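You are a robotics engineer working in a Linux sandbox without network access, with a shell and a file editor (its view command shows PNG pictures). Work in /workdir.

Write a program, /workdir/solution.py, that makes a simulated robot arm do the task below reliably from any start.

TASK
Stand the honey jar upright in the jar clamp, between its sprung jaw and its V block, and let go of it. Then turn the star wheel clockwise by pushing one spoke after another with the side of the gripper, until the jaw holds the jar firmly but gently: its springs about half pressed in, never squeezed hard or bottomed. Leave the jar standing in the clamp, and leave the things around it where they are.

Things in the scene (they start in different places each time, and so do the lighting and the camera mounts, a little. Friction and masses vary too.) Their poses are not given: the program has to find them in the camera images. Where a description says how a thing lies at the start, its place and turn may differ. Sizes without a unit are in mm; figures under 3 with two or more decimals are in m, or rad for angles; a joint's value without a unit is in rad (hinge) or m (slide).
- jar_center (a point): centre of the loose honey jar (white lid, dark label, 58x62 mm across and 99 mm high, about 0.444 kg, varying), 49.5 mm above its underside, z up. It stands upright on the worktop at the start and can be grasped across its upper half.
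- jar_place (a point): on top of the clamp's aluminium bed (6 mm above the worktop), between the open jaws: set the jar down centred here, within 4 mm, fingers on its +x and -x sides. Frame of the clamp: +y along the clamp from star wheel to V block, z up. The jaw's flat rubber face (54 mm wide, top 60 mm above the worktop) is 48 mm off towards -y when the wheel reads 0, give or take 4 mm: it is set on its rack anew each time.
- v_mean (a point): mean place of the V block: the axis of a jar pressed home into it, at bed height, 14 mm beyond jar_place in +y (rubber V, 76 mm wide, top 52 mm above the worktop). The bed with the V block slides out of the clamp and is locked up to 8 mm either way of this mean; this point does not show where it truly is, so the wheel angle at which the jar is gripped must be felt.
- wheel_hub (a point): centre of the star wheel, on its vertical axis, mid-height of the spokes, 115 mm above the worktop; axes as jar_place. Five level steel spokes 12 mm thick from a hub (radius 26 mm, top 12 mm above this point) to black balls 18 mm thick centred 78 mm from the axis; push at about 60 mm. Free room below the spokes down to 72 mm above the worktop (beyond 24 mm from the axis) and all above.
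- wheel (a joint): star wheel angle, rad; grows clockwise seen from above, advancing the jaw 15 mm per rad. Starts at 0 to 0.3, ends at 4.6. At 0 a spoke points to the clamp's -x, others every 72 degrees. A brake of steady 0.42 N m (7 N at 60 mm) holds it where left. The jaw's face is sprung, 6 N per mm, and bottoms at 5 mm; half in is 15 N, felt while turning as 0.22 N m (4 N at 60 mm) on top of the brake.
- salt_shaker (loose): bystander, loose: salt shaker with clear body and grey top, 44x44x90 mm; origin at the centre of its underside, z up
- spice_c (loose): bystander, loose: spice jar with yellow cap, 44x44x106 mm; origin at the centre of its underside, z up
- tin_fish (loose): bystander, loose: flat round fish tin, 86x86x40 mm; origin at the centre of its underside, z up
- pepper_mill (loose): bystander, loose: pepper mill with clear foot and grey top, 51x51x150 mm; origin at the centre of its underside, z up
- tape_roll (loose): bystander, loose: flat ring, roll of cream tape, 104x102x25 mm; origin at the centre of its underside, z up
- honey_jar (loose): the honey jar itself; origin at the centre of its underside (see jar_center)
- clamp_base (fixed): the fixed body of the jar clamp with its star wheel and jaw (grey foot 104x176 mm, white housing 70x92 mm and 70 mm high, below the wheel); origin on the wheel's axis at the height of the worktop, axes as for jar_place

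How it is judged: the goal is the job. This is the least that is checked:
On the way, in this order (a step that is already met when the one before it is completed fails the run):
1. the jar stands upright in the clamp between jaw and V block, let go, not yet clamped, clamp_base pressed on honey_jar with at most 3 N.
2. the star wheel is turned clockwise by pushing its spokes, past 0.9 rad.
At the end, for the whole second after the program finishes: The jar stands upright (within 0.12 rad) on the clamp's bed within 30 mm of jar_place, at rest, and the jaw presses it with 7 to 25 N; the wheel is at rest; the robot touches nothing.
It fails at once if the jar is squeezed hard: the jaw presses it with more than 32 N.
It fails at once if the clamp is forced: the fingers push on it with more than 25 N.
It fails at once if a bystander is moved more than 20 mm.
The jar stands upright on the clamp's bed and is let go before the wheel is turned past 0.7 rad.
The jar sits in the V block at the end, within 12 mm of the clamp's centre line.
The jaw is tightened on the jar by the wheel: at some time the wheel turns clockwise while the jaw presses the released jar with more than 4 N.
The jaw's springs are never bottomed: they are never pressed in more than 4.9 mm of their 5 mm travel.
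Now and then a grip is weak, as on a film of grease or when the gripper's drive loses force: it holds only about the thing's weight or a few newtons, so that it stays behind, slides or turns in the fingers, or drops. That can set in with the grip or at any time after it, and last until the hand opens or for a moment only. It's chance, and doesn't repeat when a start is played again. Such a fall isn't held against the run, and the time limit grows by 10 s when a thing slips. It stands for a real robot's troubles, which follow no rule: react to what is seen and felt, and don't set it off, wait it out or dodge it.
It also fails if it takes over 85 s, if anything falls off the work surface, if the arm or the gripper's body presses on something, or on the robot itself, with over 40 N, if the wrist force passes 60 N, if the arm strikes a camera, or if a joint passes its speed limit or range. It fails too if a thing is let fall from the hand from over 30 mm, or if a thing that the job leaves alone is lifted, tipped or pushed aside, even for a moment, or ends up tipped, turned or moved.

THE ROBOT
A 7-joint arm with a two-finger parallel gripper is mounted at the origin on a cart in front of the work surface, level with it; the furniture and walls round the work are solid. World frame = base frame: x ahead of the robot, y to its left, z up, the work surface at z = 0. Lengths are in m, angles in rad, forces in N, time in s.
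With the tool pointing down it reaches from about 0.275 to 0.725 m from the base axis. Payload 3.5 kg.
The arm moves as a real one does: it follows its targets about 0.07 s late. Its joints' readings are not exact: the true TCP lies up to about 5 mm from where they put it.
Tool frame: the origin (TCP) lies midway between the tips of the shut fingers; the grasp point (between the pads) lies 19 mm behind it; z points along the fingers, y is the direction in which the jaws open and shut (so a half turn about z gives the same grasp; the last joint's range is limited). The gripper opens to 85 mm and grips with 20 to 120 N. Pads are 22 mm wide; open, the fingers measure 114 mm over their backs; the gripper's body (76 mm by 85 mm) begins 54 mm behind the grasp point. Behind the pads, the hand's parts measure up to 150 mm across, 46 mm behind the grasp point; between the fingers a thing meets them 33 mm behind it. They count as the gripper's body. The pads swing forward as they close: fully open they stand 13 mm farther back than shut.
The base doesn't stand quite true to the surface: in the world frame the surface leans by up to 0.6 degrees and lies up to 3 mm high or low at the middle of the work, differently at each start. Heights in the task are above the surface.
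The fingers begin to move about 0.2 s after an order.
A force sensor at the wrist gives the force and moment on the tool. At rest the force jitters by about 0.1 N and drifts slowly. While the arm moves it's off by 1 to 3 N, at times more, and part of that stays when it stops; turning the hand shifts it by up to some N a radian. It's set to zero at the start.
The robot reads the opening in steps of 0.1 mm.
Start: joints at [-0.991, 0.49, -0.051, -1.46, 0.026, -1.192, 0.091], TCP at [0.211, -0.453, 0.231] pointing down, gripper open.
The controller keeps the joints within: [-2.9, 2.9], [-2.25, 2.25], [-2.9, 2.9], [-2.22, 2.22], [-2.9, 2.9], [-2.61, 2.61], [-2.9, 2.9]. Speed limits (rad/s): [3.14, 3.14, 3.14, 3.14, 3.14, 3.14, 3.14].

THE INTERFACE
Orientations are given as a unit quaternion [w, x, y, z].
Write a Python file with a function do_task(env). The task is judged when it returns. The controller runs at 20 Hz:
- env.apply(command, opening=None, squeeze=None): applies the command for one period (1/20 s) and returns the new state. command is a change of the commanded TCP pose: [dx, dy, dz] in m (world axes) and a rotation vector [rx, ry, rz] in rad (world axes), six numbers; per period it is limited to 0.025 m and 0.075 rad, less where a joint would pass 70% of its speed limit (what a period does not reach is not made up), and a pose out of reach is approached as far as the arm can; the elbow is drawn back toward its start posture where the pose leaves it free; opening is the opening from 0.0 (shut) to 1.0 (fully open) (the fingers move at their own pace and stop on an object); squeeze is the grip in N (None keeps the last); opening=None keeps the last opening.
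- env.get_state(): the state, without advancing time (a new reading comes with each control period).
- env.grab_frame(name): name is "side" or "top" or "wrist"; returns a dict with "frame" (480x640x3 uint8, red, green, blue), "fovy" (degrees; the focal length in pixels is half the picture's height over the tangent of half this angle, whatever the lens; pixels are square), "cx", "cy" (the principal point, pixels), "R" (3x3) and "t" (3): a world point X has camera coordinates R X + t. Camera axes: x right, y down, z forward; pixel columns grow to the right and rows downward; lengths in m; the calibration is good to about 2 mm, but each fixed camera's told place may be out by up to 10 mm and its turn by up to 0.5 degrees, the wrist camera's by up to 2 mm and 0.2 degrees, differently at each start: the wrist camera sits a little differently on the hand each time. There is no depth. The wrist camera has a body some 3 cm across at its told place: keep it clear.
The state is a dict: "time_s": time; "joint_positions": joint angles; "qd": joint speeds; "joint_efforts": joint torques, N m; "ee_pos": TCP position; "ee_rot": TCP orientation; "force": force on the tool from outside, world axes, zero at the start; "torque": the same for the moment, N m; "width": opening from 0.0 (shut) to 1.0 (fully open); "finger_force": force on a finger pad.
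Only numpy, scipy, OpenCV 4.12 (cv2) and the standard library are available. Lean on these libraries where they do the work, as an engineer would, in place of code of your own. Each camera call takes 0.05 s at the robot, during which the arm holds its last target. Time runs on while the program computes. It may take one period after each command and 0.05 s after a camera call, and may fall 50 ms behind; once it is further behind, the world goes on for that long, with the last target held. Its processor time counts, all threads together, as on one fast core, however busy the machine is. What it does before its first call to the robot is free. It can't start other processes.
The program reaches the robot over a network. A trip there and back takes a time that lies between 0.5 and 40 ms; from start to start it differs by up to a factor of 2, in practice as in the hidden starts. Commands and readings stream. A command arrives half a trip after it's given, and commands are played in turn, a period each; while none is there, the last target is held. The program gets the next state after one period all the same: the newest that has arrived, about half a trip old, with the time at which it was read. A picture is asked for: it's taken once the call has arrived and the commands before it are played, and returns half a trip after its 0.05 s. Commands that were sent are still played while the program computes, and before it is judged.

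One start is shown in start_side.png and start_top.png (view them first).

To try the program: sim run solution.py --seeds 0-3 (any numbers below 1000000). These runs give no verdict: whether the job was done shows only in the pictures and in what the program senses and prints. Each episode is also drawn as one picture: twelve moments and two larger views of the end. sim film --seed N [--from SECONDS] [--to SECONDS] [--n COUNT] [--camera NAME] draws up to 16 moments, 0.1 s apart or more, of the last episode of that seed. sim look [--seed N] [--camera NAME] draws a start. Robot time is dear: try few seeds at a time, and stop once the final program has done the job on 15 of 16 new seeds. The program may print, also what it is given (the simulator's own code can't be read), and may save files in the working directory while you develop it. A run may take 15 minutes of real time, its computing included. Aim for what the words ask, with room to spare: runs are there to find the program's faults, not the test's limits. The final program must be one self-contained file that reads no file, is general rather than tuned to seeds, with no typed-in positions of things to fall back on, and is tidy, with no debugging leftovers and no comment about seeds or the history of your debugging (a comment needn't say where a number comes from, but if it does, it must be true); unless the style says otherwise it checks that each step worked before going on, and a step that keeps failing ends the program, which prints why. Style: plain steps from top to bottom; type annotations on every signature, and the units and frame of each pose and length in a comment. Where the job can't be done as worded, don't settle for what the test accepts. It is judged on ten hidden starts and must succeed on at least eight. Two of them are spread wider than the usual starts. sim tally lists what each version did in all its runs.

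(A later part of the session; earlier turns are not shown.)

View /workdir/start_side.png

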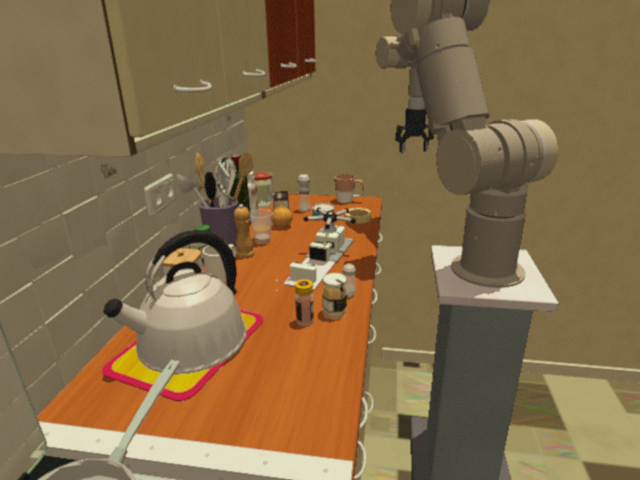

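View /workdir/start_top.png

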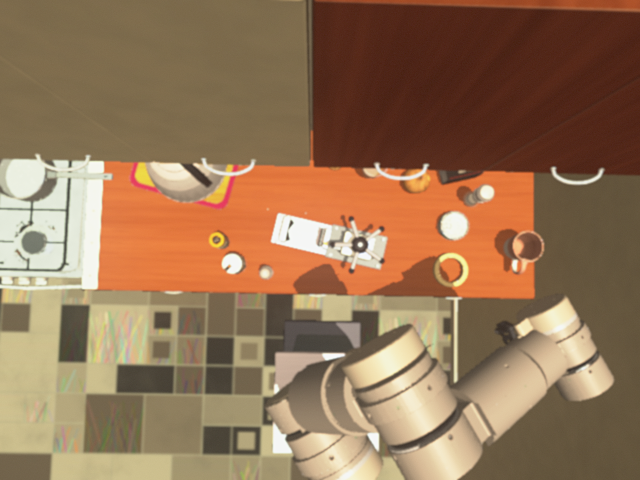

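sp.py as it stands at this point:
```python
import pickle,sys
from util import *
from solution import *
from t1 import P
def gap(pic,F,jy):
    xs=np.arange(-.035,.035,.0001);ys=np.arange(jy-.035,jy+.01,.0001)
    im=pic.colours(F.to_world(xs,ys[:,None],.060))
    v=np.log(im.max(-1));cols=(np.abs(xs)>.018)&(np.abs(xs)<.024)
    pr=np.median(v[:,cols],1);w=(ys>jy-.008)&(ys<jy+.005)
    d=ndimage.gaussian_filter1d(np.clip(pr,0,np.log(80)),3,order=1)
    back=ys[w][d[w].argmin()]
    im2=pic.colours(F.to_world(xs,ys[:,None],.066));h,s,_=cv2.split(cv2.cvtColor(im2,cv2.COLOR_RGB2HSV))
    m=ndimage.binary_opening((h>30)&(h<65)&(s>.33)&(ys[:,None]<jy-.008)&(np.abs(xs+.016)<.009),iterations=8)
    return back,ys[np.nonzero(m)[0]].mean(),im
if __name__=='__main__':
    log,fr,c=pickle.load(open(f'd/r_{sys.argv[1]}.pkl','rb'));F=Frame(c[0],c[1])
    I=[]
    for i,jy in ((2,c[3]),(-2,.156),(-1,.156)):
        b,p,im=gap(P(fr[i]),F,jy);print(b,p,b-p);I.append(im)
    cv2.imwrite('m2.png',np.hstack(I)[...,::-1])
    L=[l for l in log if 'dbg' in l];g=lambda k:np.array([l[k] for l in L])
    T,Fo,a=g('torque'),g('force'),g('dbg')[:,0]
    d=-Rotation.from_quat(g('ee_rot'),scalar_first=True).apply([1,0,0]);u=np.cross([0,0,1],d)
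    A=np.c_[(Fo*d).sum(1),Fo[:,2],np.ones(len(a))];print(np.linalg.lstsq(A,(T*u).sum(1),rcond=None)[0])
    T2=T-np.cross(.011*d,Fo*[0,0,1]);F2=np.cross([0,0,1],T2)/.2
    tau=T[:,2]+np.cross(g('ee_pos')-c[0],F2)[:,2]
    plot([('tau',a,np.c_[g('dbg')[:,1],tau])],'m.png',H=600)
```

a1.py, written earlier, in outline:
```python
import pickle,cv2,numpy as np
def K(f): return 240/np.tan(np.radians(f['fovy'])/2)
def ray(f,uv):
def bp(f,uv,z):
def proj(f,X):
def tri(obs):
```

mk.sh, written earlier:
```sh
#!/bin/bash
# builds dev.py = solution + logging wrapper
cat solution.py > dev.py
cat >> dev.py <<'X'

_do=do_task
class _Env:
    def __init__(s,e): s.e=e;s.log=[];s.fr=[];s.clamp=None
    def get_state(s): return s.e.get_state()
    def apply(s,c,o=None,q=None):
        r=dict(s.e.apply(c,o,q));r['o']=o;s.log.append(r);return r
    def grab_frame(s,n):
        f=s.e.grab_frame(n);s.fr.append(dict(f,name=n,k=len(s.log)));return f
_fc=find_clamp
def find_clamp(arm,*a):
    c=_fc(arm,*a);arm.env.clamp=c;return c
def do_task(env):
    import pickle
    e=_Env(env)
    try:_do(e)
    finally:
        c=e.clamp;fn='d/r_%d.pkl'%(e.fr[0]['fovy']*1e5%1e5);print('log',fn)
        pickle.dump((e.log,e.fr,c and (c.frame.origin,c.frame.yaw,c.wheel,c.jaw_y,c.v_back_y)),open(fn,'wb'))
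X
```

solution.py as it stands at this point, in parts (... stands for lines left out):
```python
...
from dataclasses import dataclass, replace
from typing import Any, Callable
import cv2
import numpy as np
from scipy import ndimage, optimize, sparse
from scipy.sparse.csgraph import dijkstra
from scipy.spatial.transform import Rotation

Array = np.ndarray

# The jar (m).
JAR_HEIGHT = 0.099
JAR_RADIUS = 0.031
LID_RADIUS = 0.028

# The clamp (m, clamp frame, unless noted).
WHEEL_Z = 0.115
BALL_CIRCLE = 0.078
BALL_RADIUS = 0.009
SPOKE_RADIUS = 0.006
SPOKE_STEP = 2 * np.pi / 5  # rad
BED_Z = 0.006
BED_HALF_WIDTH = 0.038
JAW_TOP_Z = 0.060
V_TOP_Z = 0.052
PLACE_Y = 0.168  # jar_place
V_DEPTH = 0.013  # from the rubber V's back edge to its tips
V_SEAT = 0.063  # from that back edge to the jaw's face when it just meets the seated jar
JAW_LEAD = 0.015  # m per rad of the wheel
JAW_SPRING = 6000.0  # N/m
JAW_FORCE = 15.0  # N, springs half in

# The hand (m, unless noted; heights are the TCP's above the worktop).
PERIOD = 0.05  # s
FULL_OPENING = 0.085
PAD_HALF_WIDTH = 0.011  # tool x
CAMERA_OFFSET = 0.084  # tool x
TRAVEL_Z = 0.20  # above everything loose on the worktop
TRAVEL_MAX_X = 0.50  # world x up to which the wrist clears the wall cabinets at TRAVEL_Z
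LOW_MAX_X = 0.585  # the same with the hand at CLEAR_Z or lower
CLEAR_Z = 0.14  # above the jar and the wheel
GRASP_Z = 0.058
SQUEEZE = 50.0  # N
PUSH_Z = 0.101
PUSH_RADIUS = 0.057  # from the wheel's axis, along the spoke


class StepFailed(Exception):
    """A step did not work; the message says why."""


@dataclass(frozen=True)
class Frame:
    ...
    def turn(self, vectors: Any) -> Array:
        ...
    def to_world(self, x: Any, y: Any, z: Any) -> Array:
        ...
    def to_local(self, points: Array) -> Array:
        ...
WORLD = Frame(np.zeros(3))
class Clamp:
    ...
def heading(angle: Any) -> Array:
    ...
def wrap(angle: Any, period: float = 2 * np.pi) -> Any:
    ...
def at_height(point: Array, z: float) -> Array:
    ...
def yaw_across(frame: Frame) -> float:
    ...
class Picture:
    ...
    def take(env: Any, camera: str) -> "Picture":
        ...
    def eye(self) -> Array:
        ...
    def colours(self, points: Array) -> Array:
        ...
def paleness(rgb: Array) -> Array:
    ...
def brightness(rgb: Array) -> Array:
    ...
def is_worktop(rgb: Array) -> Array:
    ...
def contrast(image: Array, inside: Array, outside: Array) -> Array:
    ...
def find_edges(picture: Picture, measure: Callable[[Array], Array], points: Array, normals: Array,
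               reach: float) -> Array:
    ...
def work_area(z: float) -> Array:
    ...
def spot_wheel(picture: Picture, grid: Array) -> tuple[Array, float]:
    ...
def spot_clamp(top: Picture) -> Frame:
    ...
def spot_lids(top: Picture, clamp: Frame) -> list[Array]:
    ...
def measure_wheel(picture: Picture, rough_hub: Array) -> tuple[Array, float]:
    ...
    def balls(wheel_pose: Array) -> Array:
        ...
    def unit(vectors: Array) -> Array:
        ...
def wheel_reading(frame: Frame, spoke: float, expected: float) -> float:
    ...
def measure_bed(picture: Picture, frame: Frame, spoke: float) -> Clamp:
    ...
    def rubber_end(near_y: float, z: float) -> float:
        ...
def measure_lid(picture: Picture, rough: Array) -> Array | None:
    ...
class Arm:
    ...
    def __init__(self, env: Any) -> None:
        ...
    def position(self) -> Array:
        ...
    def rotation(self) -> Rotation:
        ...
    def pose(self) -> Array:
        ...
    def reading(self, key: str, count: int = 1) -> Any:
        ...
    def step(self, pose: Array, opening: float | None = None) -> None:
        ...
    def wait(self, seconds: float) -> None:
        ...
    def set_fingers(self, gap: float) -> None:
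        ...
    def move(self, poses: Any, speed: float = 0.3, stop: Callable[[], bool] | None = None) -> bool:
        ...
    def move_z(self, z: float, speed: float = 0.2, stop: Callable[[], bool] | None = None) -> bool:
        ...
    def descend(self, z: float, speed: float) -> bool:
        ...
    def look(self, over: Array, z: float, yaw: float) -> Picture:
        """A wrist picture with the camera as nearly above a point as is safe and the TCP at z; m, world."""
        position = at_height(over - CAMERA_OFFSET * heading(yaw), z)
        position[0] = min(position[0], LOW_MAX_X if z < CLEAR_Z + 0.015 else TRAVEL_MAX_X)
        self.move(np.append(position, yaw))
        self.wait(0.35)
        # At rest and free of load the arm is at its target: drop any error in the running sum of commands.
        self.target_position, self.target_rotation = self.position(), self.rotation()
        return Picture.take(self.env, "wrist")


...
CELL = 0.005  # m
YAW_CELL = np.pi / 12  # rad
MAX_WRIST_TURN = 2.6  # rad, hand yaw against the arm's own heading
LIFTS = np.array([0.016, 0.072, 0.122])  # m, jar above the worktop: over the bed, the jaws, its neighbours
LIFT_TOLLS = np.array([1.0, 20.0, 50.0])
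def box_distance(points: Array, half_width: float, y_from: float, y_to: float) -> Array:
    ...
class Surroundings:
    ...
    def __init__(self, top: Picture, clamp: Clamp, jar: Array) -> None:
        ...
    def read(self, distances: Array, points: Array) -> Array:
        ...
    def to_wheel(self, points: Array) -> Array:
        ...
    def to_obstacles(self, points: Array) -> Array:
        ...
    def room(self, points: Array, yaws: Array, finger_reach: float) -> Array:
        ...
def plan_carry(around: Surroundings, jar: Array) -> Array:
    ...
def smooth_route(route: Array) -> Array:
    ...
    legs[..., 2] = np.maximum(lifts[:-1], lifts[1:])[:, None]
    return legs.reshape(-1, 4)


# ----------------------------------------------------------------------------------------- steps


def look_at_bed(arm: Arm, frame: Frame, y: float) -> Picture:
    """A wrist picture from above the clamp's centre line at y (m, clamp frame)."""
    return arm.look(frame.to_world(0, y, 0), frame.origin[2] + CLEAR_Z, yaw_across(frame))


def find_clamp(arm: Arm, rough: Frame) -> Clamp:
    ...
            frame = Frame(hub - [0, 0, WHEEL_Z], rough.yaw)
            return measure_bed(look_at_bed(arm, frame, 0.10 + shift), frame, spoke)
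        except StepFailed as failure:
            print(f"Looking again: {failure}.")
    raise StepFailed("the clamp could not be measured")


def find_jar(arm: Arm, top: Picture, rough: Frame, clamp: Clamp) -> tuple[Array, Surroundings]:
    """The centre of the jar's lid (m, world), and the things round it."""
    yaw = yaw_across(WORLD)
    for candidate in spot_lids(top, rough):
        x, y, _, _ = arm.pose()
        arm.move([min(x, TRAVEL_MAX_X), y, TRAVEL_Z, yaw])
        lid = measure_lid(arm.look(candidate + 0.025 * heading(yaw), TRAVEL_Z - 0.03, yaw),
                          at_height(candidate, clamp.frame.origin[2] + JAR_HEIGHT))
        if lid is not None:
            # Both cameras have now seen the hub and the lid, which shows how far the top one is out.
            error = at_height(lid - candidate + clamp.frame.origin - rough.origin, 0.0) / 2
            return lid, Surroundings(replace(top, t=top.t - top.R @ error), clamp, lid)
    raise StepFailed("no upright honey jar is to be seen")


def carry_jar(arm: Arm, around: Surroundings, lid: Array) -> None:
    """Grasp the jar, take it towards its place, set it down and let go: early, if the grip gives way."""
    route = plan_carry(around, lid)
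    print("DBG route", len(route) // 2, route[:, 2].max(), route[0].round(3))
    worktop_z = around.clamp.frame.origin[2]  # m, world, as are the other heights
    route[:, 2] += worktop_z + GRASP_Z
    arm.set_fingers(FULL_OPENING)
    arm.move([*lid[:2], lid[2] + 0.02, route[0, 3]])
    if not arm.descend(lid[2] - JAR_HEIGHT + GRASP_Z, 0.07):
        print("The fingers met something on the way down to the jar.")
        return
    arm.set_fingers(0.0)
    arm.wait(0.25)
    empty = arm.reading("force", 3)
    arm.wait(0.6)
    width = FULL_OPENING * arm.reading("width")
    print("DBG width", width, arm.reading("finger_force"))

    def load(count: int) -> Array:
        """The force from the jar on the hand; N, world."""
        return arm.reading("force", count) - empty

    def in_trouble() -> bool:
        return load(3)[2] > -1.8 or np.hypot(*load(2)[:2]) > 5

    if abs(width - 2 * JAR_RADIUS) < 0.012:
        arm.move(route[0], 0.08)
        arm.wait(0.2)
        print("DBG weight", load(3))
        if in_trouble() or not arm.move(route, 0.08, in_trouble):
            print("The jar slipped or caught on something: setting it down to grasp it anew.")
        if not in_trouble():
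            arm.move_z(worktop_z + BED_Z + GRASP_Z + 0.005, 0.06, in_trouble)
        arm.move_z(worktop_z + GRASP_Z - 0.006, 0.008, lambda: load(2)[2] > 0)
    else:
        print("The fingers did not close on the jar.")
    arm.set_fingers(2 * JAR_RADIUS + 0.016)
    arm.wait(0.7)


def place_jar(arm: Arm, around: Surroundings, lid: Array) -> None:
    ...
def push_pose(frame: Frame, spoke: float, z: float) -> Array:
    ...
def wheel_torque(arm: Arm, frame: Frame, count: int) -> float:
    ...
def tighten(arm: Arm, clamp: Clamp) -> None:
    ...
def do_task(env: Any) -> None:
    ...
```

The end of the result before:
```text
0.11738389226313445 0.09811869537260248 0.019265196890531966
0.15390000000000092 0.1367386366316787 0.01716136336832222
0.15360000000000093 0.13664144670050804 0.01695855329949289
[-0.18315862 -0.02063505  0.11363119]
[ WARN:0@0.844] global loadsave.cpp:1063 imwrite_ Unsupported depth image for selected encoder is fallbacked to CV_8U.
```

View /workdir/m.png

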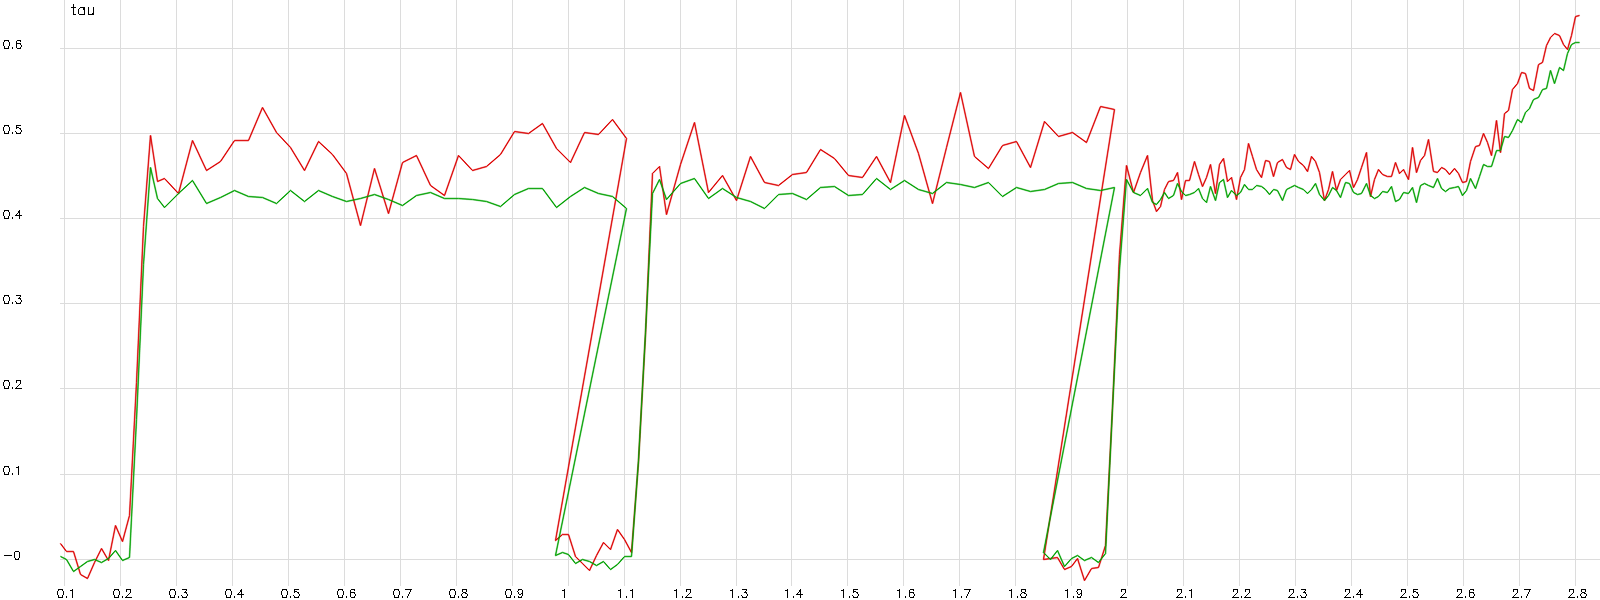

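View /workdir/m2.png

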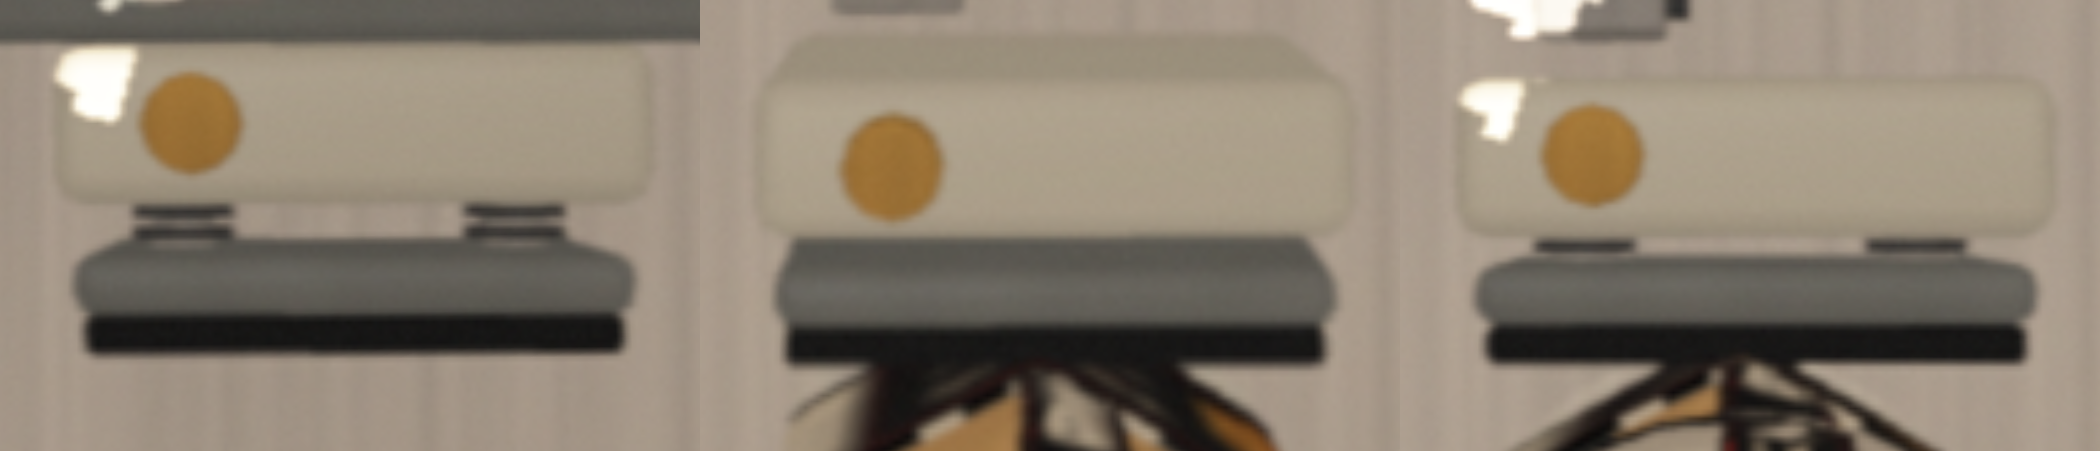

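```bash
cd /workdir; python3 - <<'E'
s=open('solution.py').read()
s=s[:s.index('def carry_jar')]+'''def carry_jar(arm: Arm, around: Surroundings, lid: Array) -> bool:
    """Grasp the jar under its lid (m, world), carry it, set it down and let go.

    True if it was felt to land at its place, False if it had to be let go before.
    """
    worktop_z = around.clamp.frame.origin[2]  # m, world, as are the other heights
    route = plan_carry(around, lid) + [0, 0, worktop_z + GRASP_Z, 0]
    print("DBG route", len(route) // 2, route[:, 2].max().round(3), route[0].round(3))
    arm.set_fingers(FULL_OPENING)
    arm.move([*lid[:2], lid[2] + 0.02, route[0, 3]])
    if not arm.descend(lid[2] - JAR_HEIGHT + GRASP_Z, 0.07):
        print("The fingers met something on the way down to the jar.")
        return False
    arm.wait(0.1)
    arm.set_fingers(0.0)
    arm.wait(0.2)
    empty_force, empty_torque = arm.reading("force", 4), arm.reading("torque", 4)
    arm.wait(0.45)

    def is_held() -> bool:
        return (empty_force - arm.reading("force", 3))[2] > 0.5 * JAR_WEIGHT

    def must_stop() -> bool:
        """The jar is gone, or it drags or the grip fades at a height from which it can be set down."""
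        drags = np.linalg.norm(arm.reading("torque", 2) - empty_torque) > 0.55
        fades = arm.reading("finger_force", 2) < 0.4 * SQUEEZE
        is_low = arm.pose()[2] < worktop_z + GRASP_Z + LIFTS[0] + 0.005
        return not is_held() or (is_low and (drags or fades))

    arrived = False
    if abs(FULL_OPENING * arm.reading("width") - 2 * LID_RADIUS) < 0.012:
        arm.move_z(worktop_z + GRASP_Z + LIFTS[0], 0.06)
        arm.wait(0.2)
        arrived = is_held() and arm.move(route, 0.09, must_stop)
    if is_held():
        arm.move_z(worktop_z + GRASP_Z + BED_Z + 0.005, 0.06, lambda: not is_held())
        arm.move_z(worktop_z + GRASP_Z - 0.008, 0.008, lambda: not is_held())
    if not arrived:
        print("The jar slipped or caught on something: letting go to grasp it anew.")
        print("DBG at", arm.states[-1]["time_s"])
    elif is_held():
        raise StepFailed("the jar did not land on the clamp's bed")
    arm.set_fingers(2 * JAR_RADIUS + 0.016)
    arm.wait(0.55)
    return arrived


def find_released_jar(arm: Arm, clamp: Clamp, near: Array, yaw: float) -> Array | None:
    """The lid's centre, if the jar is seen upright near a point (m, world); yaw is the hand's (rad, world)."""
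    worktop_z = clamp.frame.origin[2]
    on_bed = box_distance(clamp.frame.to_local(near), BED_HALF_WIDTH, 0, clamp.v_back_y) == 0
    for offset in (0.025, 0.0):  # m, camera beside the jar's axis
        picture = arm.look(near + offset * heading(yaw), worktop_z + CLEAR_Z, yaw)
        lid = measure_lid(picture, at_height(near, worktop_z + JAR_HEIGHT + BED_Z * on_bed))
        if lid is not None:
            return lid
    return None


def place_jar(arm: Arm, around: Surroundings, lid: Array) -> None:
    """Carry the jar, whose lid is given (m, world), until it stands free at its place in the clamp."""
    frame = around.clamp.frame
    for _ in range(5):
        landed = carry_jar(arm, around, lid)
        left_at = arm.position()
        arm.move_z(max(left_at[2], frame.origin[2] + JAR_HEIGHT + 0.025))
        lid = find_released_jar(arm, around.clamp, left_at, arm.pose()[3])
        if lid is None and landed:
            print("The lid does not show against the bed: going by the landing that was felt.")
            return
        if lid is None:
            raise StepFailed("the jar does not stand upright where it was let go")
        print("DBG placed", (frame.to_local(lid) * 1000).round(1), (frame.to_local(left_at) * 1000).round(1))
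        if np.linalg.norm(frame.to_local(lid)[:2] - [0, PLACE_Y]) < 0.004:
            return
    raise StepFailed("the jar could not be stood at its place in the clamp")


def push_pose(frame: Frame, spoke: float, z: float) -> Array:
    """The pose (m and rad, world) that lays the side of the shut fingers against a spoke.

    spoke is its angle (rad) clockwise from the clamp's -x, z the TCP's height (m, clamp frame).
    """
    yaw = yaw_across(frame) - spoke
    offset = PUSH_RADIUS * heading(yaw - np.pi / 2) + (SPOKE_RADIUS + PAD_HALF_WIDTH) * heading(yaw)
    return np.append(frame.origin + at_height(offset, z), wrap(yaw))


def wheel_torque(arm: Arm, frame: Frame, count: int) -> float:
    """The moment (N m) on the hand about the wheel's axis, positive against a clockwise push.

    The level force on the fingers is taken from the wrist's tilting moment, which is steadier than its force.
    """
    contact = -PAD_HALF_WIDTH * heading(arm.pose()[3])  # m, from the tool's axis, world axes
    moment = arm.reading("torque", count) - np.cross(contact, [0, 0, arm.reading("force", count)[2]])
    force = np.cross([0, 0, 1], moment) / PUSH_LEVER
    return moment[2] + np.cross(arm.position() - frame.origin, force)[2]


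def push_spoke(arm: Arm, frame: Frame, wheel: float, goal: float, speed: float,
               felt: list[float]) -> tuple[float, bool]:
    """Push one spoke from one wheel angle towards another (rad) at speed (rad/s), until the jaw is tight.

    felt gathers the torques (N m) met while turning; the first ones are the brake's alone.
    Returns the wheel angle reached and whether the jaw is tight.
    """
    # Take the spoke whose sweep lies best on the robot's side of the wheel.
    behind = SPOKE_STEP * round(((wheel + goal) / 2 - frame.yaw + 0.1) / SPOKE_STEP)
    angle = wheel - 0.12
    arm.move(push_pose(frame, angle - behind, CLEAR_Z))
    if not arm.descend(frame.origin[2] + PUSH_Z, 0.06):
        raise StepFailed("the fingers met something on the way down between the spokes")
    arm.wait(0.35)
    zero = wheel_torque(arm, frame, 5)
    jaw_force, fault = 0.0, None  # N
    while angle < goal and jaw_force < JAW_FORCE - STOP_LEAD and fault is None:
        angle += PERIOD * (0.07 if jaw_force > 4 else speed if angle > wheel + 0.05 else 0.22)
        arm.step(push_pose(frame, angle - behind, PUSH_Z))
        torque = wheel_torque(arm, frame, 3) - zero
        if torque > BRAKE / 2 and angle > wheel + 0.1:
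            felt.append(torque)
        if len(felt) > 5:
            jaw_force = (torque - np.median(felt[:20])) / JAW_LEAD
        if torque > 2 * BRAKE:
            fault = "the wheel is stuck"
        if torque < BRAKE / 4 and angle > wheel + 0.25:
            fault = "no spoke is felt"
    arm.move(push_pose(frame, angle - 0.1 - behind, PUSH_Z), 0.05)
    arm.move_z(frame.origin[2] + CLEAR_Z)
    print("DBG stroke", round(angle, 3), round(jaw_force, 1), np.round(np.median(felt[:20]), 3))
    if fault is not None:
        raise StepFailed(fault)
    return angle - 0.015, jaw_force >= JAW_FORCE - STOP_LEAD


def tighten(arm: Arm, clamp: Clamp) -> None:
    """Turn the wheel spoke by spoke until the jaw's springs are felt to be half in."""
    frame, wheel, felt, faults = clamp.frame, clamp.wheel, [], 0
    # The pictures tell about where the jar will seat, so that one slow stroke can span that angle.
    seat = wheel + (clamp.v_back_y - V_SEAT - clamp.jaw_y) / JAW_LEAD
    slow_from, limit = seat - 0.45, min(seat + 0.9, WHEEL_END)
    print("DBG seat", round(seat, 3))
    while wheel < limit - 0.05:
        arm.set_fingers(0.0)
        if wheel < slow_from - 0.1:
            goal, speed = wheel + (slow_from - wheel) / np.ceil((slow_from - wheel - 0.1) / SPOKE_STEP), 0.5
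        else:
            goal, speed = min(wheel + 1.1, limit), 0.22
        try:
            wheel, tight = push_spoke(arm, frame, wheel, goal, speed, felt)
        except StepFailed as failure:
            faults += 1
            if faults == 3:
                raise
            print(f"Looking at the wheel again: {failure}.")
            arm.set_fingers(FULL_OPENING)
            frame, spoke = find_wheel(arm, frame, 0.0)
            wheel, tight = wheel_reading(frame, spoke, wheel + 0.4), False
        if tight:
            return
    raise StepFailed("the jaw was never felt to close on the jar")


def check_jar(arm: Arm, clamp: Clamp) -> None:
    """Look whether the jar still stands, and in the V."""
    seat = clamp.frame.to_world(0, clamp.v_back_y - V_SEAT + JAR_RADIUS, 0)  # m, world
    lid = find_released_jar(arm, clamp, seat, yaw_across(clamp.frame))
    if lid is None:
        print("The jaw feels tight, but the lid does not show against the clamp.")
    elif np.linalg.norm((lid - seat)[:2]) > 0.01:
        raise StepFailed("the jar is clamped, but does not sit straight in the V")
    else:
        print("DBG final", (clamp.frame.to_local(lid) - clamp.frame.to_local(seat)).round(4))
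        print("The jar stands in the V with the jaw's springs about half in.")


def do_task(env: Any) -> None:
    """Do the whole job, or print why it was given up."""
    arm = Arm(env)
    try:
        top = Picture.take(env, "top")
        rough = spot_clamp(top)
        clamp = find_clamp(arm, rough)
        lid, around = find_jar(arm, top, rough, clamp)
        place_jar(arm, around, lid)
        tighten(arm, clamp)
        check_jar(arm, clamp)
    except StepFailed as failure:
        print(f"Stopped: {failure}.")
'''
a=s.index('def look_at_bed');b=s.index('def find_jar')
s=s[:a]+'''def find_wheel(arm: Arm, rough: Frame, shift: float) -> tuple[Frame, float]:
    """The clamp's frame centred on the wheel as the wrist sees it, and a spoke's heading (rad, world).

    shift moves the viewpoint along the clamp (m).
    """
    picture = arm.look(rough.to_world(0, shift - 0.07, 0), TRAVEL_Z, yaw_across(rough))
    hub, spoke = measure_wheel(picture, rough.to_world(0, 0, WHEEL_Z))
    return Frame(hub - [0, 0, WHEEL_Z], rough.yaw), spoke


def find_clamp(arm: Arm, rough: Frame) -> Clamp:
    """Measure the wheel and then the bed with the wrist camera, from another spot if need be."""
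    for shift in (0.0, 0.012, -0.012):  # m, along the clamp
        try:
            frame, spoke = find_wheel(arm, rough, shift)
            picture = arm.look(frame.to_world(0, 0.10 + shift, 0), frame.origin[2] + CLEAR_Z, yaw_across(frame))
            return measure_bed(picture, frame, spoke)
        except StepFailed as failure:
            print(f"Looking again: {failure}.")
    raise StepFailed("the clamp could not be measured")


'''+s[b:]
s=s.replace("JAW_SPRING = 6000.0  # N/m\n","WHEEL_END = 4.5  # rad, short of the wheel's stop\nBRAKE = 0.42  # N m\n")
s=s.replace("JAW_FORCE = 15.0  # N, springs half in\n","JAW_FORCE = 15.0  # N, springs half in\nSTOP_LEAD = 1.0  # N, gained by the jaw while the arm comes to a stop\n")
s=s.replace("LID_RADIUS = 0.028\n","LID_RADIUS = 0.028\nJAR_WEIGHT = 4.36  # N\n").replace("# The jar (m).","# The jar (m, unless noted).")
s=s.replace("along the spoke\n","along the spoke\nPUSH_LEVER = 0.2  # from the wrist's force sensor down to the spoke\n")
s=s.replace("LOW_MAX_X = 0.585  # the same with the hand at CLEAR_Z or lower\nCLEAR_Z = 0.14  # above the jar and the wheel\n","CLEAR_Z = 0.145  # above the jar and the wheel\nCLEAR_MAX_X = 0.55  # the same limit at CLEAR_Z\nCARRY_MAX_X = 0.585  # and while carrying\n")
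s=s.replace("LOW_MAX_X if z","CLEAR_MAX_X if z").replace("LOW_MAX_X","CARRY_MAX_X")
open('solution.py','w').write(s)
E
cat > st.py <<'E'
import glob,os,warnings
from sp import *
warnings.simplefilter('ignore')
I=[]
for fn in sorted(glob.glob('d/r_*.pkl'),key=os.path.getmtime):
    log,fr,c=pickle.load(open(fn,'rb'))
    if not c: print(fn,'no clamp');continue
    F=Frame(c[0],c[1]);b0,p0,_=gap(P(fr[2]),F,c[3])
    ys=np.arange(c[4]-.075,c[4]-.05,.0002);v=P(fr[-1]).colours(F.to_world(np.array([-.024,-.022,.022,.024]),ys[:,None],.06)).max(-1).mean(1)
    jy=ys[np.argmax(v<v.min()*1.3+5)]+.003
    b,p,im=gap(P(fr[-1]),F,jy);I.append(fr[-1]['frame'][:330,150:470,::-1].copy());cv2.putText(I[-1],fn[4:-4],(2,320),0,.6,(0,255,0),2)
    q=np.array([l['joint_positions'] for l in log])
    print(fn,'hub',c[0].round(3),'yaw %.2f w0 %.2f placeJ %.1f placeV %.1f | spring %.2f (gap0 %.1f) T %.1f q7 %.2f q4 %.2f'%(c[1],c[2],(c[3]-.015*c[2]+.048)*1e3,(c[4]-.032-.014)*1e3,((b0-p0)-(b-p))*1e3,(b0-p0)*1e3,log[-1]['time_s'],q[:,6].max(),q[:,3].min()))
I=I[-18:]
while len(I)%6:I.append(I[0]*0)
cv2.imwrite('m.png',np.vstack([np.hstack(I[i:i+6]) for i in range(0,len(I),6)]))
E
./mk.sh; sim run dev.py --seeds 1-4; python3 st.py
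```

View /workdir/m.png

```text
seed 1: ran (37.55 s, 0.24 s of it while the program computed)
  peaks (forces smoothed over 0.04 s; joint_speed as a share of its limit): {'wrist_N': 13.38, 'joint_speed': 0.31}
  printed:
    DBG wheel score 0.41
    DBG wheel score 0.51
    DBG wheel fit [ 0.4909 -0.1704  0.114   0.7082] 0.944
    DBG bed width 0.0736
    DBG lid 0.98 [0.4785 0.2405 0.098 ] 0.931473
    DBG route 72 0.073 [ 0.479  0.241  0.073 -1.291]
    DBG lid 0.72 [ 0.4443 -0.008   0.104 ] 0.9523137
    DBG placed [1.00e-01 1.69e+02 1.05e+02] [-1.000e-01  1.685e+02  6.520e+01]
    DBG seat 1.833
    DBG stroke 1.406 -0.6 0.426
    DBG stroke 2.185 14.3 0.426
    DBG lid 0.71 [4.415e-01 4.000e-04 1.040e-01] 0.95372665
    DBG final [-0.0003 -0.001   0.105 ]
    The jar stands in the V with the jaw's springs about half in.
    log d/r_89198.pkl
seed 2: stopped at 1.70 s: the arm or the gripper's body pressed on something with over 40 N (arm wrist1 on wall_right2_c14) (1.7 s, 0.11 s of it while the program computed)
  peaks (forces smoothed over 0.04 s; joint_speed as a share of its limit): {'wrist_N': 7.59, 'joint_speed': 0.31}
  printed:
    DBG wheel score 0.39
    log d/r_89198.pkl
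seed 3: ran (40.38 s, 0.11 s of it while the program computed)
  peaks (forces smoothed over 0.04 s; joint_speed as a share of its limit): {'wrist_N': 17.23, 'joint_speed': 0.33}
  printed:
    DBG wheel score 0.44
    DBG wheel score 0.55
    DBG wheel fit [ 0.5103 -0.1137  0.1116  0.3942] 0.984
    DBG bed width 0.0792
    DBG lid 0.97 [0.411  0.182  0.0956] 0.946191
    DBG route 50 0.071 [ 0.411  0.182  0.071 -1.53 ]
    DBG lid 0.81 [0.503  0.0525 0.1016] 0.94312966
    DBG placed [ -0.6 166.4 105. ] [  0.6 169.3  65. ]
    DBG seat 2.23
    DBG stroke 1.031 -0.3 0.428
    DBG stroke 1.797 0.2 0.428
    DBG stroke 2.623 14.2 0.428
    DBG lid 0.62 [0.5015 0.064  0.1016] 0.94301194
    DBG final [-0.0015 -0.0009  0.105 ]
    The jar stands in the V with the jaw's springs about half in.
    log d/r_89198.pkl
seed 4: ran (37.83 s, 0.21 s of it while the program computed)
  peaks (forces smoothed over 0.04 s; joint_speed as a share of its limit): {'wrist_N': 14.05, 'joint_speed': 0.34}
  printed:
    DBG wheel score 0.42
    DBG wheel score 0.62
    DBG wheel fit [ 0.4969 -0.1038  0.1151  0.291 ] 0.96
    DBG bed width 0.0742
    DBG lid 0.97 [0.495  0.2105 0.0991] 0.96267515
    DBG route 52 0.074 [ 0.495  0.211  0.074 -1.308]
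    DBG lid 0.79 [0.5398 0.0577 0.1051] 0.95855415
    DBG placed [ -0.3 167.1 105. ] [ -1.3 168.9  63.4]
    DBG seat 1.737
    DBG stroke 1.307 -0.4 0.418
    DBG stroke 2.188 14.7 0.418
    DBG lid 0.77 [0.5437 0.0668 0.1051] 0.9573767
    DBG final [ 0.0011 -0.0002  0.105 ]
    The jar stands in the V with the jaw's springs about half in.
    log d/r_89198.pkl
seed 1 drawn, picture: /workdir/pics/film_7_1.png
seed 2 drawn, picture: /workdir/pics/film_7_2.png
seed 3 drawn, picture: /workdir/pics/film_7_3.png
seed 4 drawn, picture: /workdir/pics/film_7_4.png
4 run
d/r_89198.pkl hub [ 0.51  -0.114 -0.003] yaw 0.04 w0 0.27 placeJ 162.4 placeV 164.8 | spring 2.78 (gap0 19.4) T 39.0 q7 2.17 q4 -1.98
```

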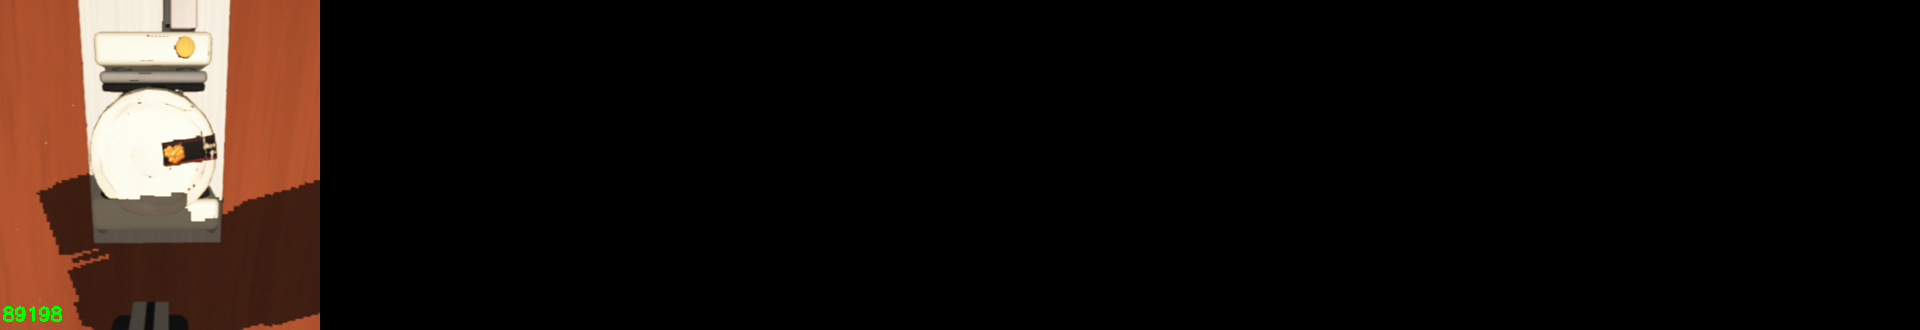

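```bash
cd /workdir; sed -i "s/e.fr\[0\]\['fovy'\]\*1e5%1e5/abs(e.fr[0]['t'][0])*1e8%1e5/" mk.sh; sim film --seed 2 --from 1.4 --to 1.7 --n 4 --camera top;  sim film --seed 3 --from 1.8 --to 32 --n 16 --camera top
```

View /workdir/pics/film_7_2.png

```text
picture: /workdir/pics/part_0_2.png
picture: /workdir/pics/part_1_3.png
```

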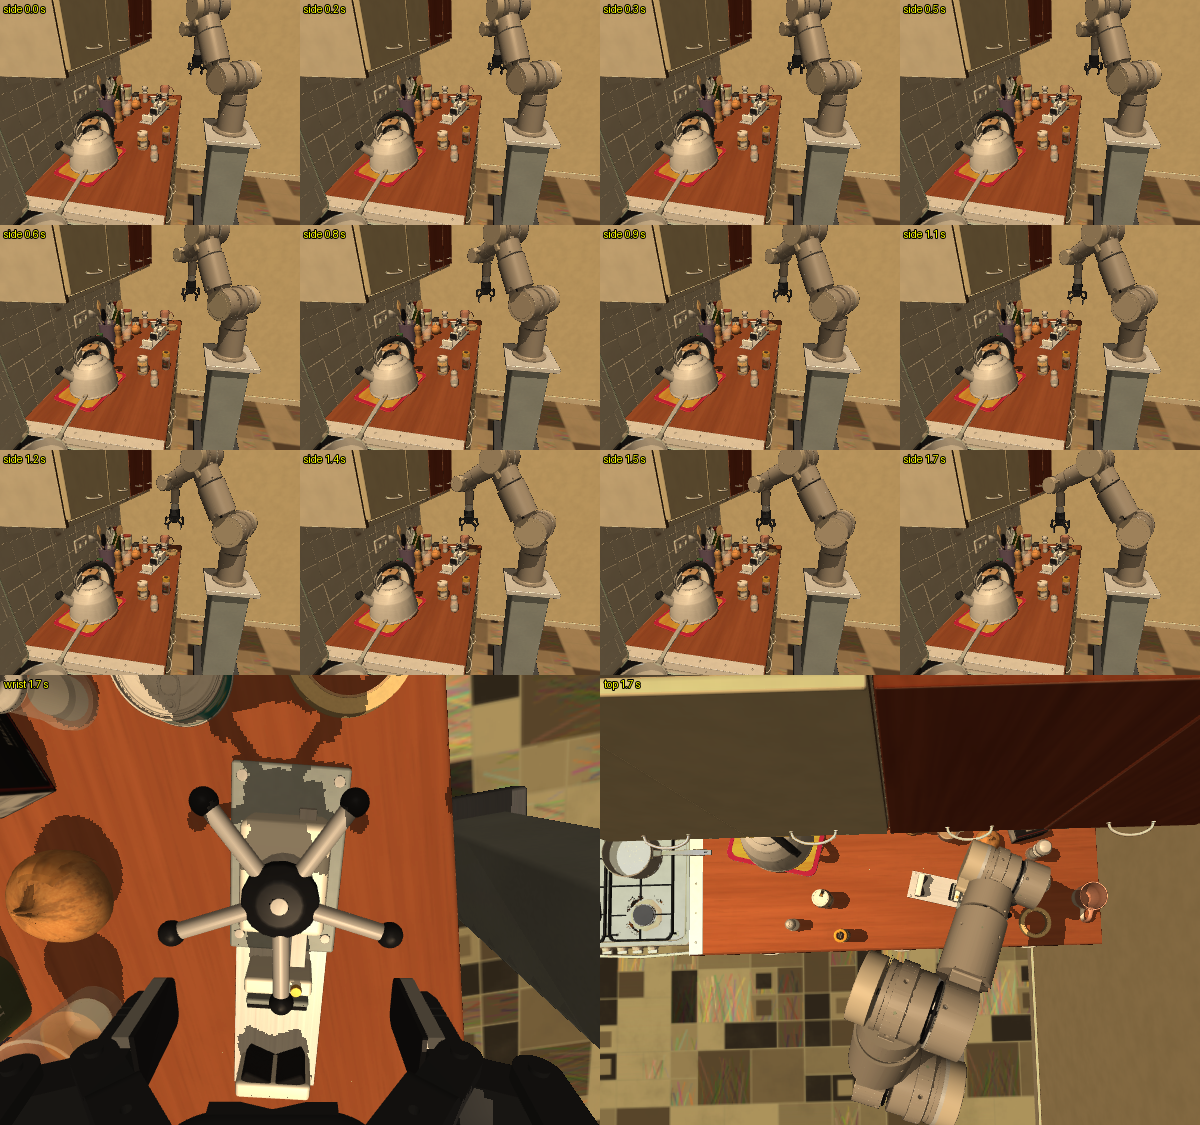

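```bash
cd /workdir; cat > p2.py <<'E'
import numpy as np, pickle
from scipy.spatial.transform import Rotation as Ro
def do_task(env):
    s=env.get_state(); P=[np.array(s['ee_pos']),Ro.from_quat(s['ee_rot'],scalar_first=True)]
    log=[];fr=[]
    def step(p,R):
        s=env.apply(np.r_[p-P[0],(R*P[1].inv()).as_rotvec()]); P[0]=p;P[1]=R; log.append(dict(s))
    def move(p,tilt):
        p=np.array(p,float);p0,R0=P; rv=(Ro.from_euler('xzy',[np.pi,-np.pi/2,-tilt])*R0.inv()).as_rotvec()
        n=int(max(np.linalg.norm(p-p0)/.2,np.linalg.norm(rv)/0.5,0.4)*20)
        for i in range(1,n+1):
            u=i/n;u=u*u*(3-2*u);step(p0+u*(p-p0),Ro.from_rotvec(rv*u)*R0)
        for i in range(8): step(*P)
    move((.40,-.1,.22),0)
    for n in('top','side'):fr.append(dict(env.grab_frame(n),state=log[-1]))
    for p,t in [((.5,-.1,.38),1.3),((.5,-.1,.52),1.2),((.5,-.02,.45),1.25)]:
        move(p,t);fr.append(dict(env.grab_frame('wrist'),state=log[-1]))
    pickle.dump((log,fr),open('d/p2.pkl','wb'))
E
sim run p2.py --seeds 0; python3 -c "
import pickle,cv2,numpy as np
log,fr=pickle.load(open('d/p2.pkl','rb'))
I=[f['frame'][...,::-1] for f in fr]
cv2.imwrite('m.png',np.vstack([np.hstack(I[2:5]),np.hstack(I[:2]+[cv2.resize(I[1][20:140,290:450],None,fx=4,fy=4)])]))
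"
```

View /workdir/m.png

```text
seed 0: ran (8.86 s)
  peaks (forces smoothed over 0.04 s; joint_speed as a share of its limit): {'wrist_N': 2.85, 'joint_speed': 0.71}
seed 0 drawn, picture: /workdir/pics/film_8_0.png
1 run
```

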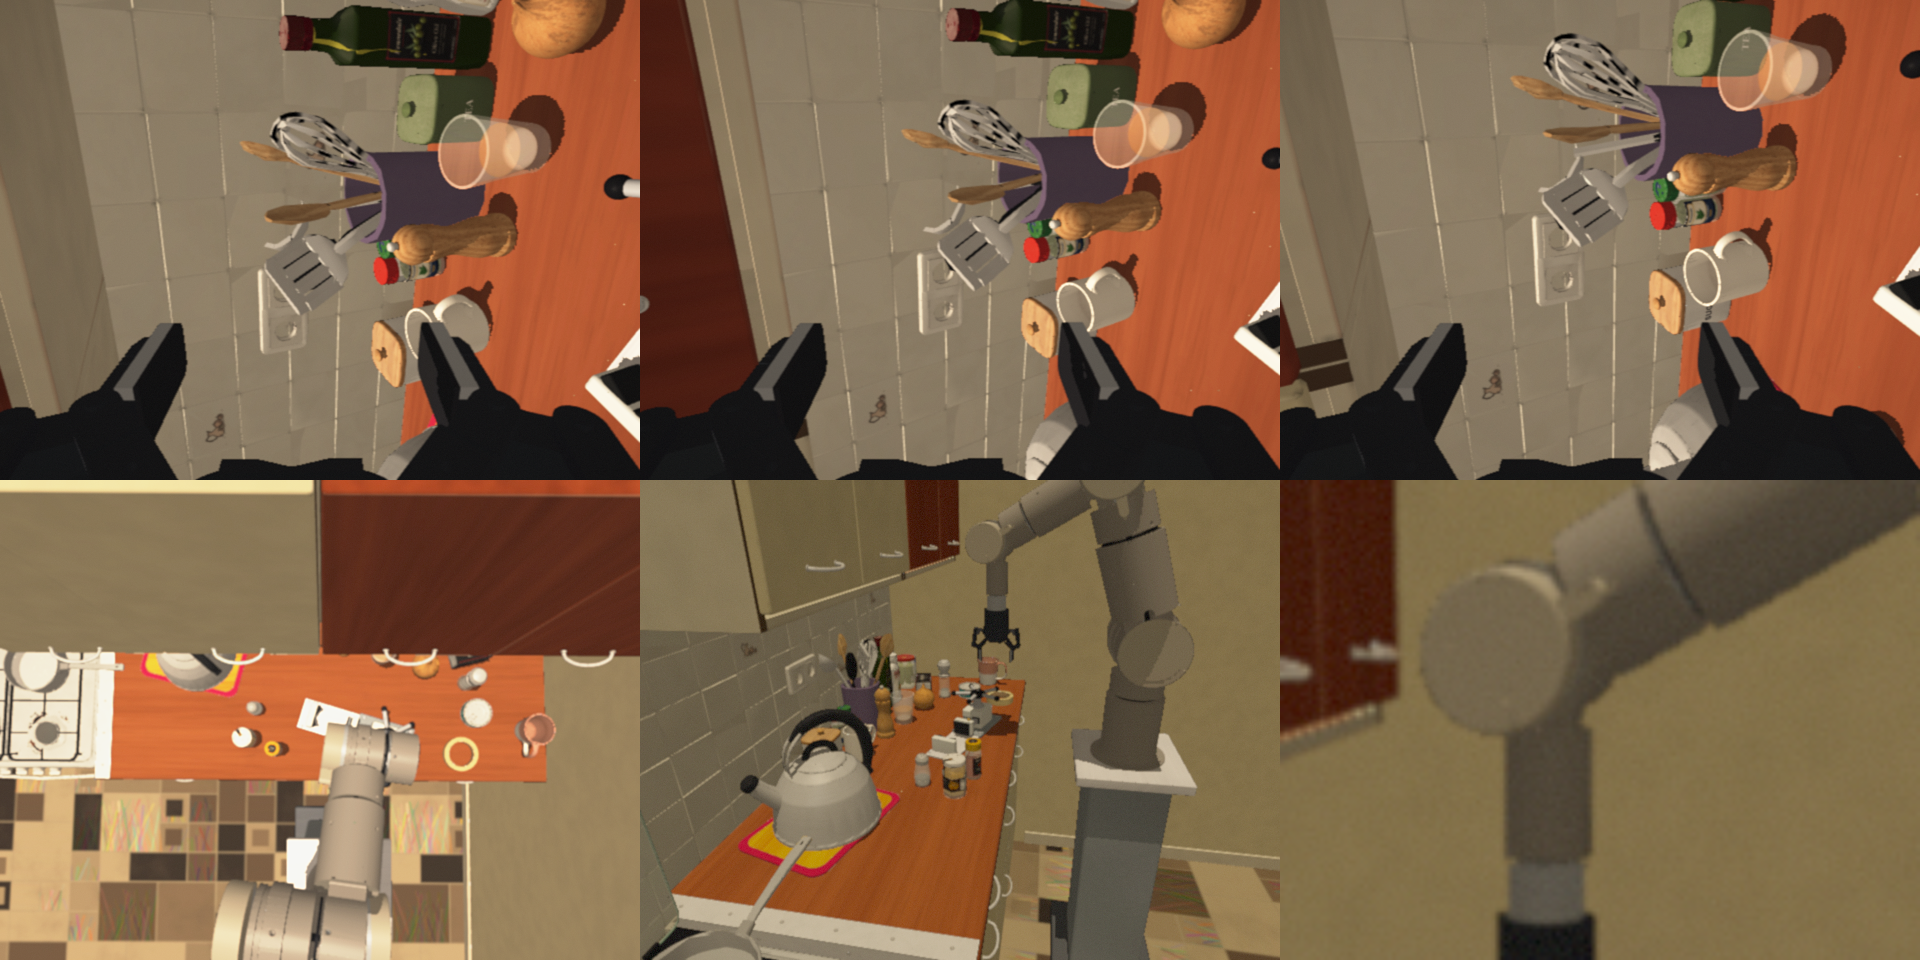

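```bash
cd /workdir; cat > a4.py <<'E'
from a1 import *
from scipy.spatial.transform import Rotation as Ro
log2,f2=pickle.load(open('d/p2.pkl','rb'));log=log+log2
q=np.array([l['joint_positions'] for l in log]);p=np.array([l['ee_pos'] for l in log])
R=Ro.identity(len(q));cols=[];n=[]
for i,(ax,sg) in enumerate(zip('zyzyzyz',[1,1,1,-1,1,-1,1])):
    R=R*Ro.from_euler(ax,sg*q[:,i])
    cols.append(R.as_matrix()[:,:,2 if ax=='z' else 1].ravel())
    if i==5:W=R.as_matrix()[:,:,1]
A=np.array(cols).T;x=np.linalg.lstsq(A,p.ravel(),rcond=None)[0];print(x,np.abs(A@x-p.ravel()).max())
for k in range(0,520,40):print(p[k],np.arctan2(p[k,1],p[k,0]).round(2),W[k])
def line(obs):
    A=[];b=[]
    for f,uv in obs:
        c,d=ray(f,uv);n=np.array([d[2],-d[0]]);n/=np.linalg.norm(n);A.append(n);b.append(n@c[[0,2]])
    x=np.linalg.lstsq(A,b,rcond=None)[0];return x,np.array(A)@x-b
print('door bottom',line([(f2[2],(2,385)),(f2[3],(42,0)),(f2[3],(120,350)),(f2[4],(2,280))]))
print('+top',line([(f2[2],(2,385)),(f2[3],(42,0)),(f2[3],(120,350)),(f2[0],(500,175))]))
for uv in [(88,0),(150,320)]:
    c,d=ray(f2[3],uv);print('body bottom',c+d*(.655-c[0])/d[0])
c,d=ray(f2[3],(3,303));print('handle root',c+d*(.64-c[0])/d[0])
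print(bp(f2[0],(410,185),.55),bp(f2[0],(385,170),.55),bp(f2[0],(436,170),.55),bp(f2[0],(500,175),.5))
print('housing',[bp(f2[0],u,.56) for u in [(328,243),(320,298),(420,250),(414,305)]],f2[0]['state']['ee_pos'])
E
python3 a4.py
```

```text
[ 0.3447  0.1194  0.4167 -0.0993  0.3311 -0.0761  0.3611] 1.609823385706477e-15
[ 0.2113 -0.4522  0.2272] -1.13 [0.8642 0.5031 0.0014]
[ 0.4196 -0.15    0.2342] -0.34 [ 0.2386  0.9711 -0.0098]
[0.4498 0.1477 0.2243] 0.32 [-0.4234  0.9059 -0.0082]
[0.5011 0.0549 0.1515] 0.11 [-0.1794  0.9837 -0.0085]
[ 0.5005 -0.0007  0.1558] -0.0 [-0.0706  0.9975 -0.0059]
[ 0.3989 -0.1506  0.1648] -0.36 [ 0.2966  0.955  -0.0075]
[ 0.3993 -0.1037  0.1641] -0.25 [ 0.1922  0.9813 -0.0078]
[ 0.3991 -0.1242  0.1642] -0.3 [ 0.2435  0.9699 -0.0084]
[ 0.3993 -0.1453  0.1641] -0.35 [ 0.2894  0.9572 -0.0079]
[ 0.3993 -0.1255  0.1642] -0.3 [ 0.2448  0.9695 -0.0082]
[ 0.3994 -0.1169  0.1641] -0.28 [ 0.2262  0.974  -0.008 ]
[ 0.3991 -0.1109  0.1641] -0.27 [ 0.2055  0.9786 -0.0073]
[ 0.3994 -0.1113  0.1641] -0.27 [ 0.182   0.9833 -0.0073]
door bottom (array([0.6201, 0.5169]), array([ 0.0014,  0.0016, -0.001 , -0.002 ]))
+top (array([0.616 , 0.5169]), array([-0.0001,  0.0014, -0.0013, -0.    ]))
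body bottom [ 0.655  -0.2316  0.4975]
body bottom [ 0.655  -0.0164  0.4937]
handle root [ 0.64   -0.0594  0.5742]
[ 0.5891 -0.1239  0.55  ] [ 0.6194 -0.0743  0.55  ] [ 0.6193 -0.1762  0.55  ] [ 0.6195 -0.3219  0.5   ]
housing [array([0.4725, 0.0398, 0.56  ]), array([0.3655, 0.0555, 0.56  ]), array([ 0.4587, -0.1399,  0.56  ]), array([ 0.352 , -0.1267,  0.56  ])] [ 0.3992 -0.1019  0.2243]
```

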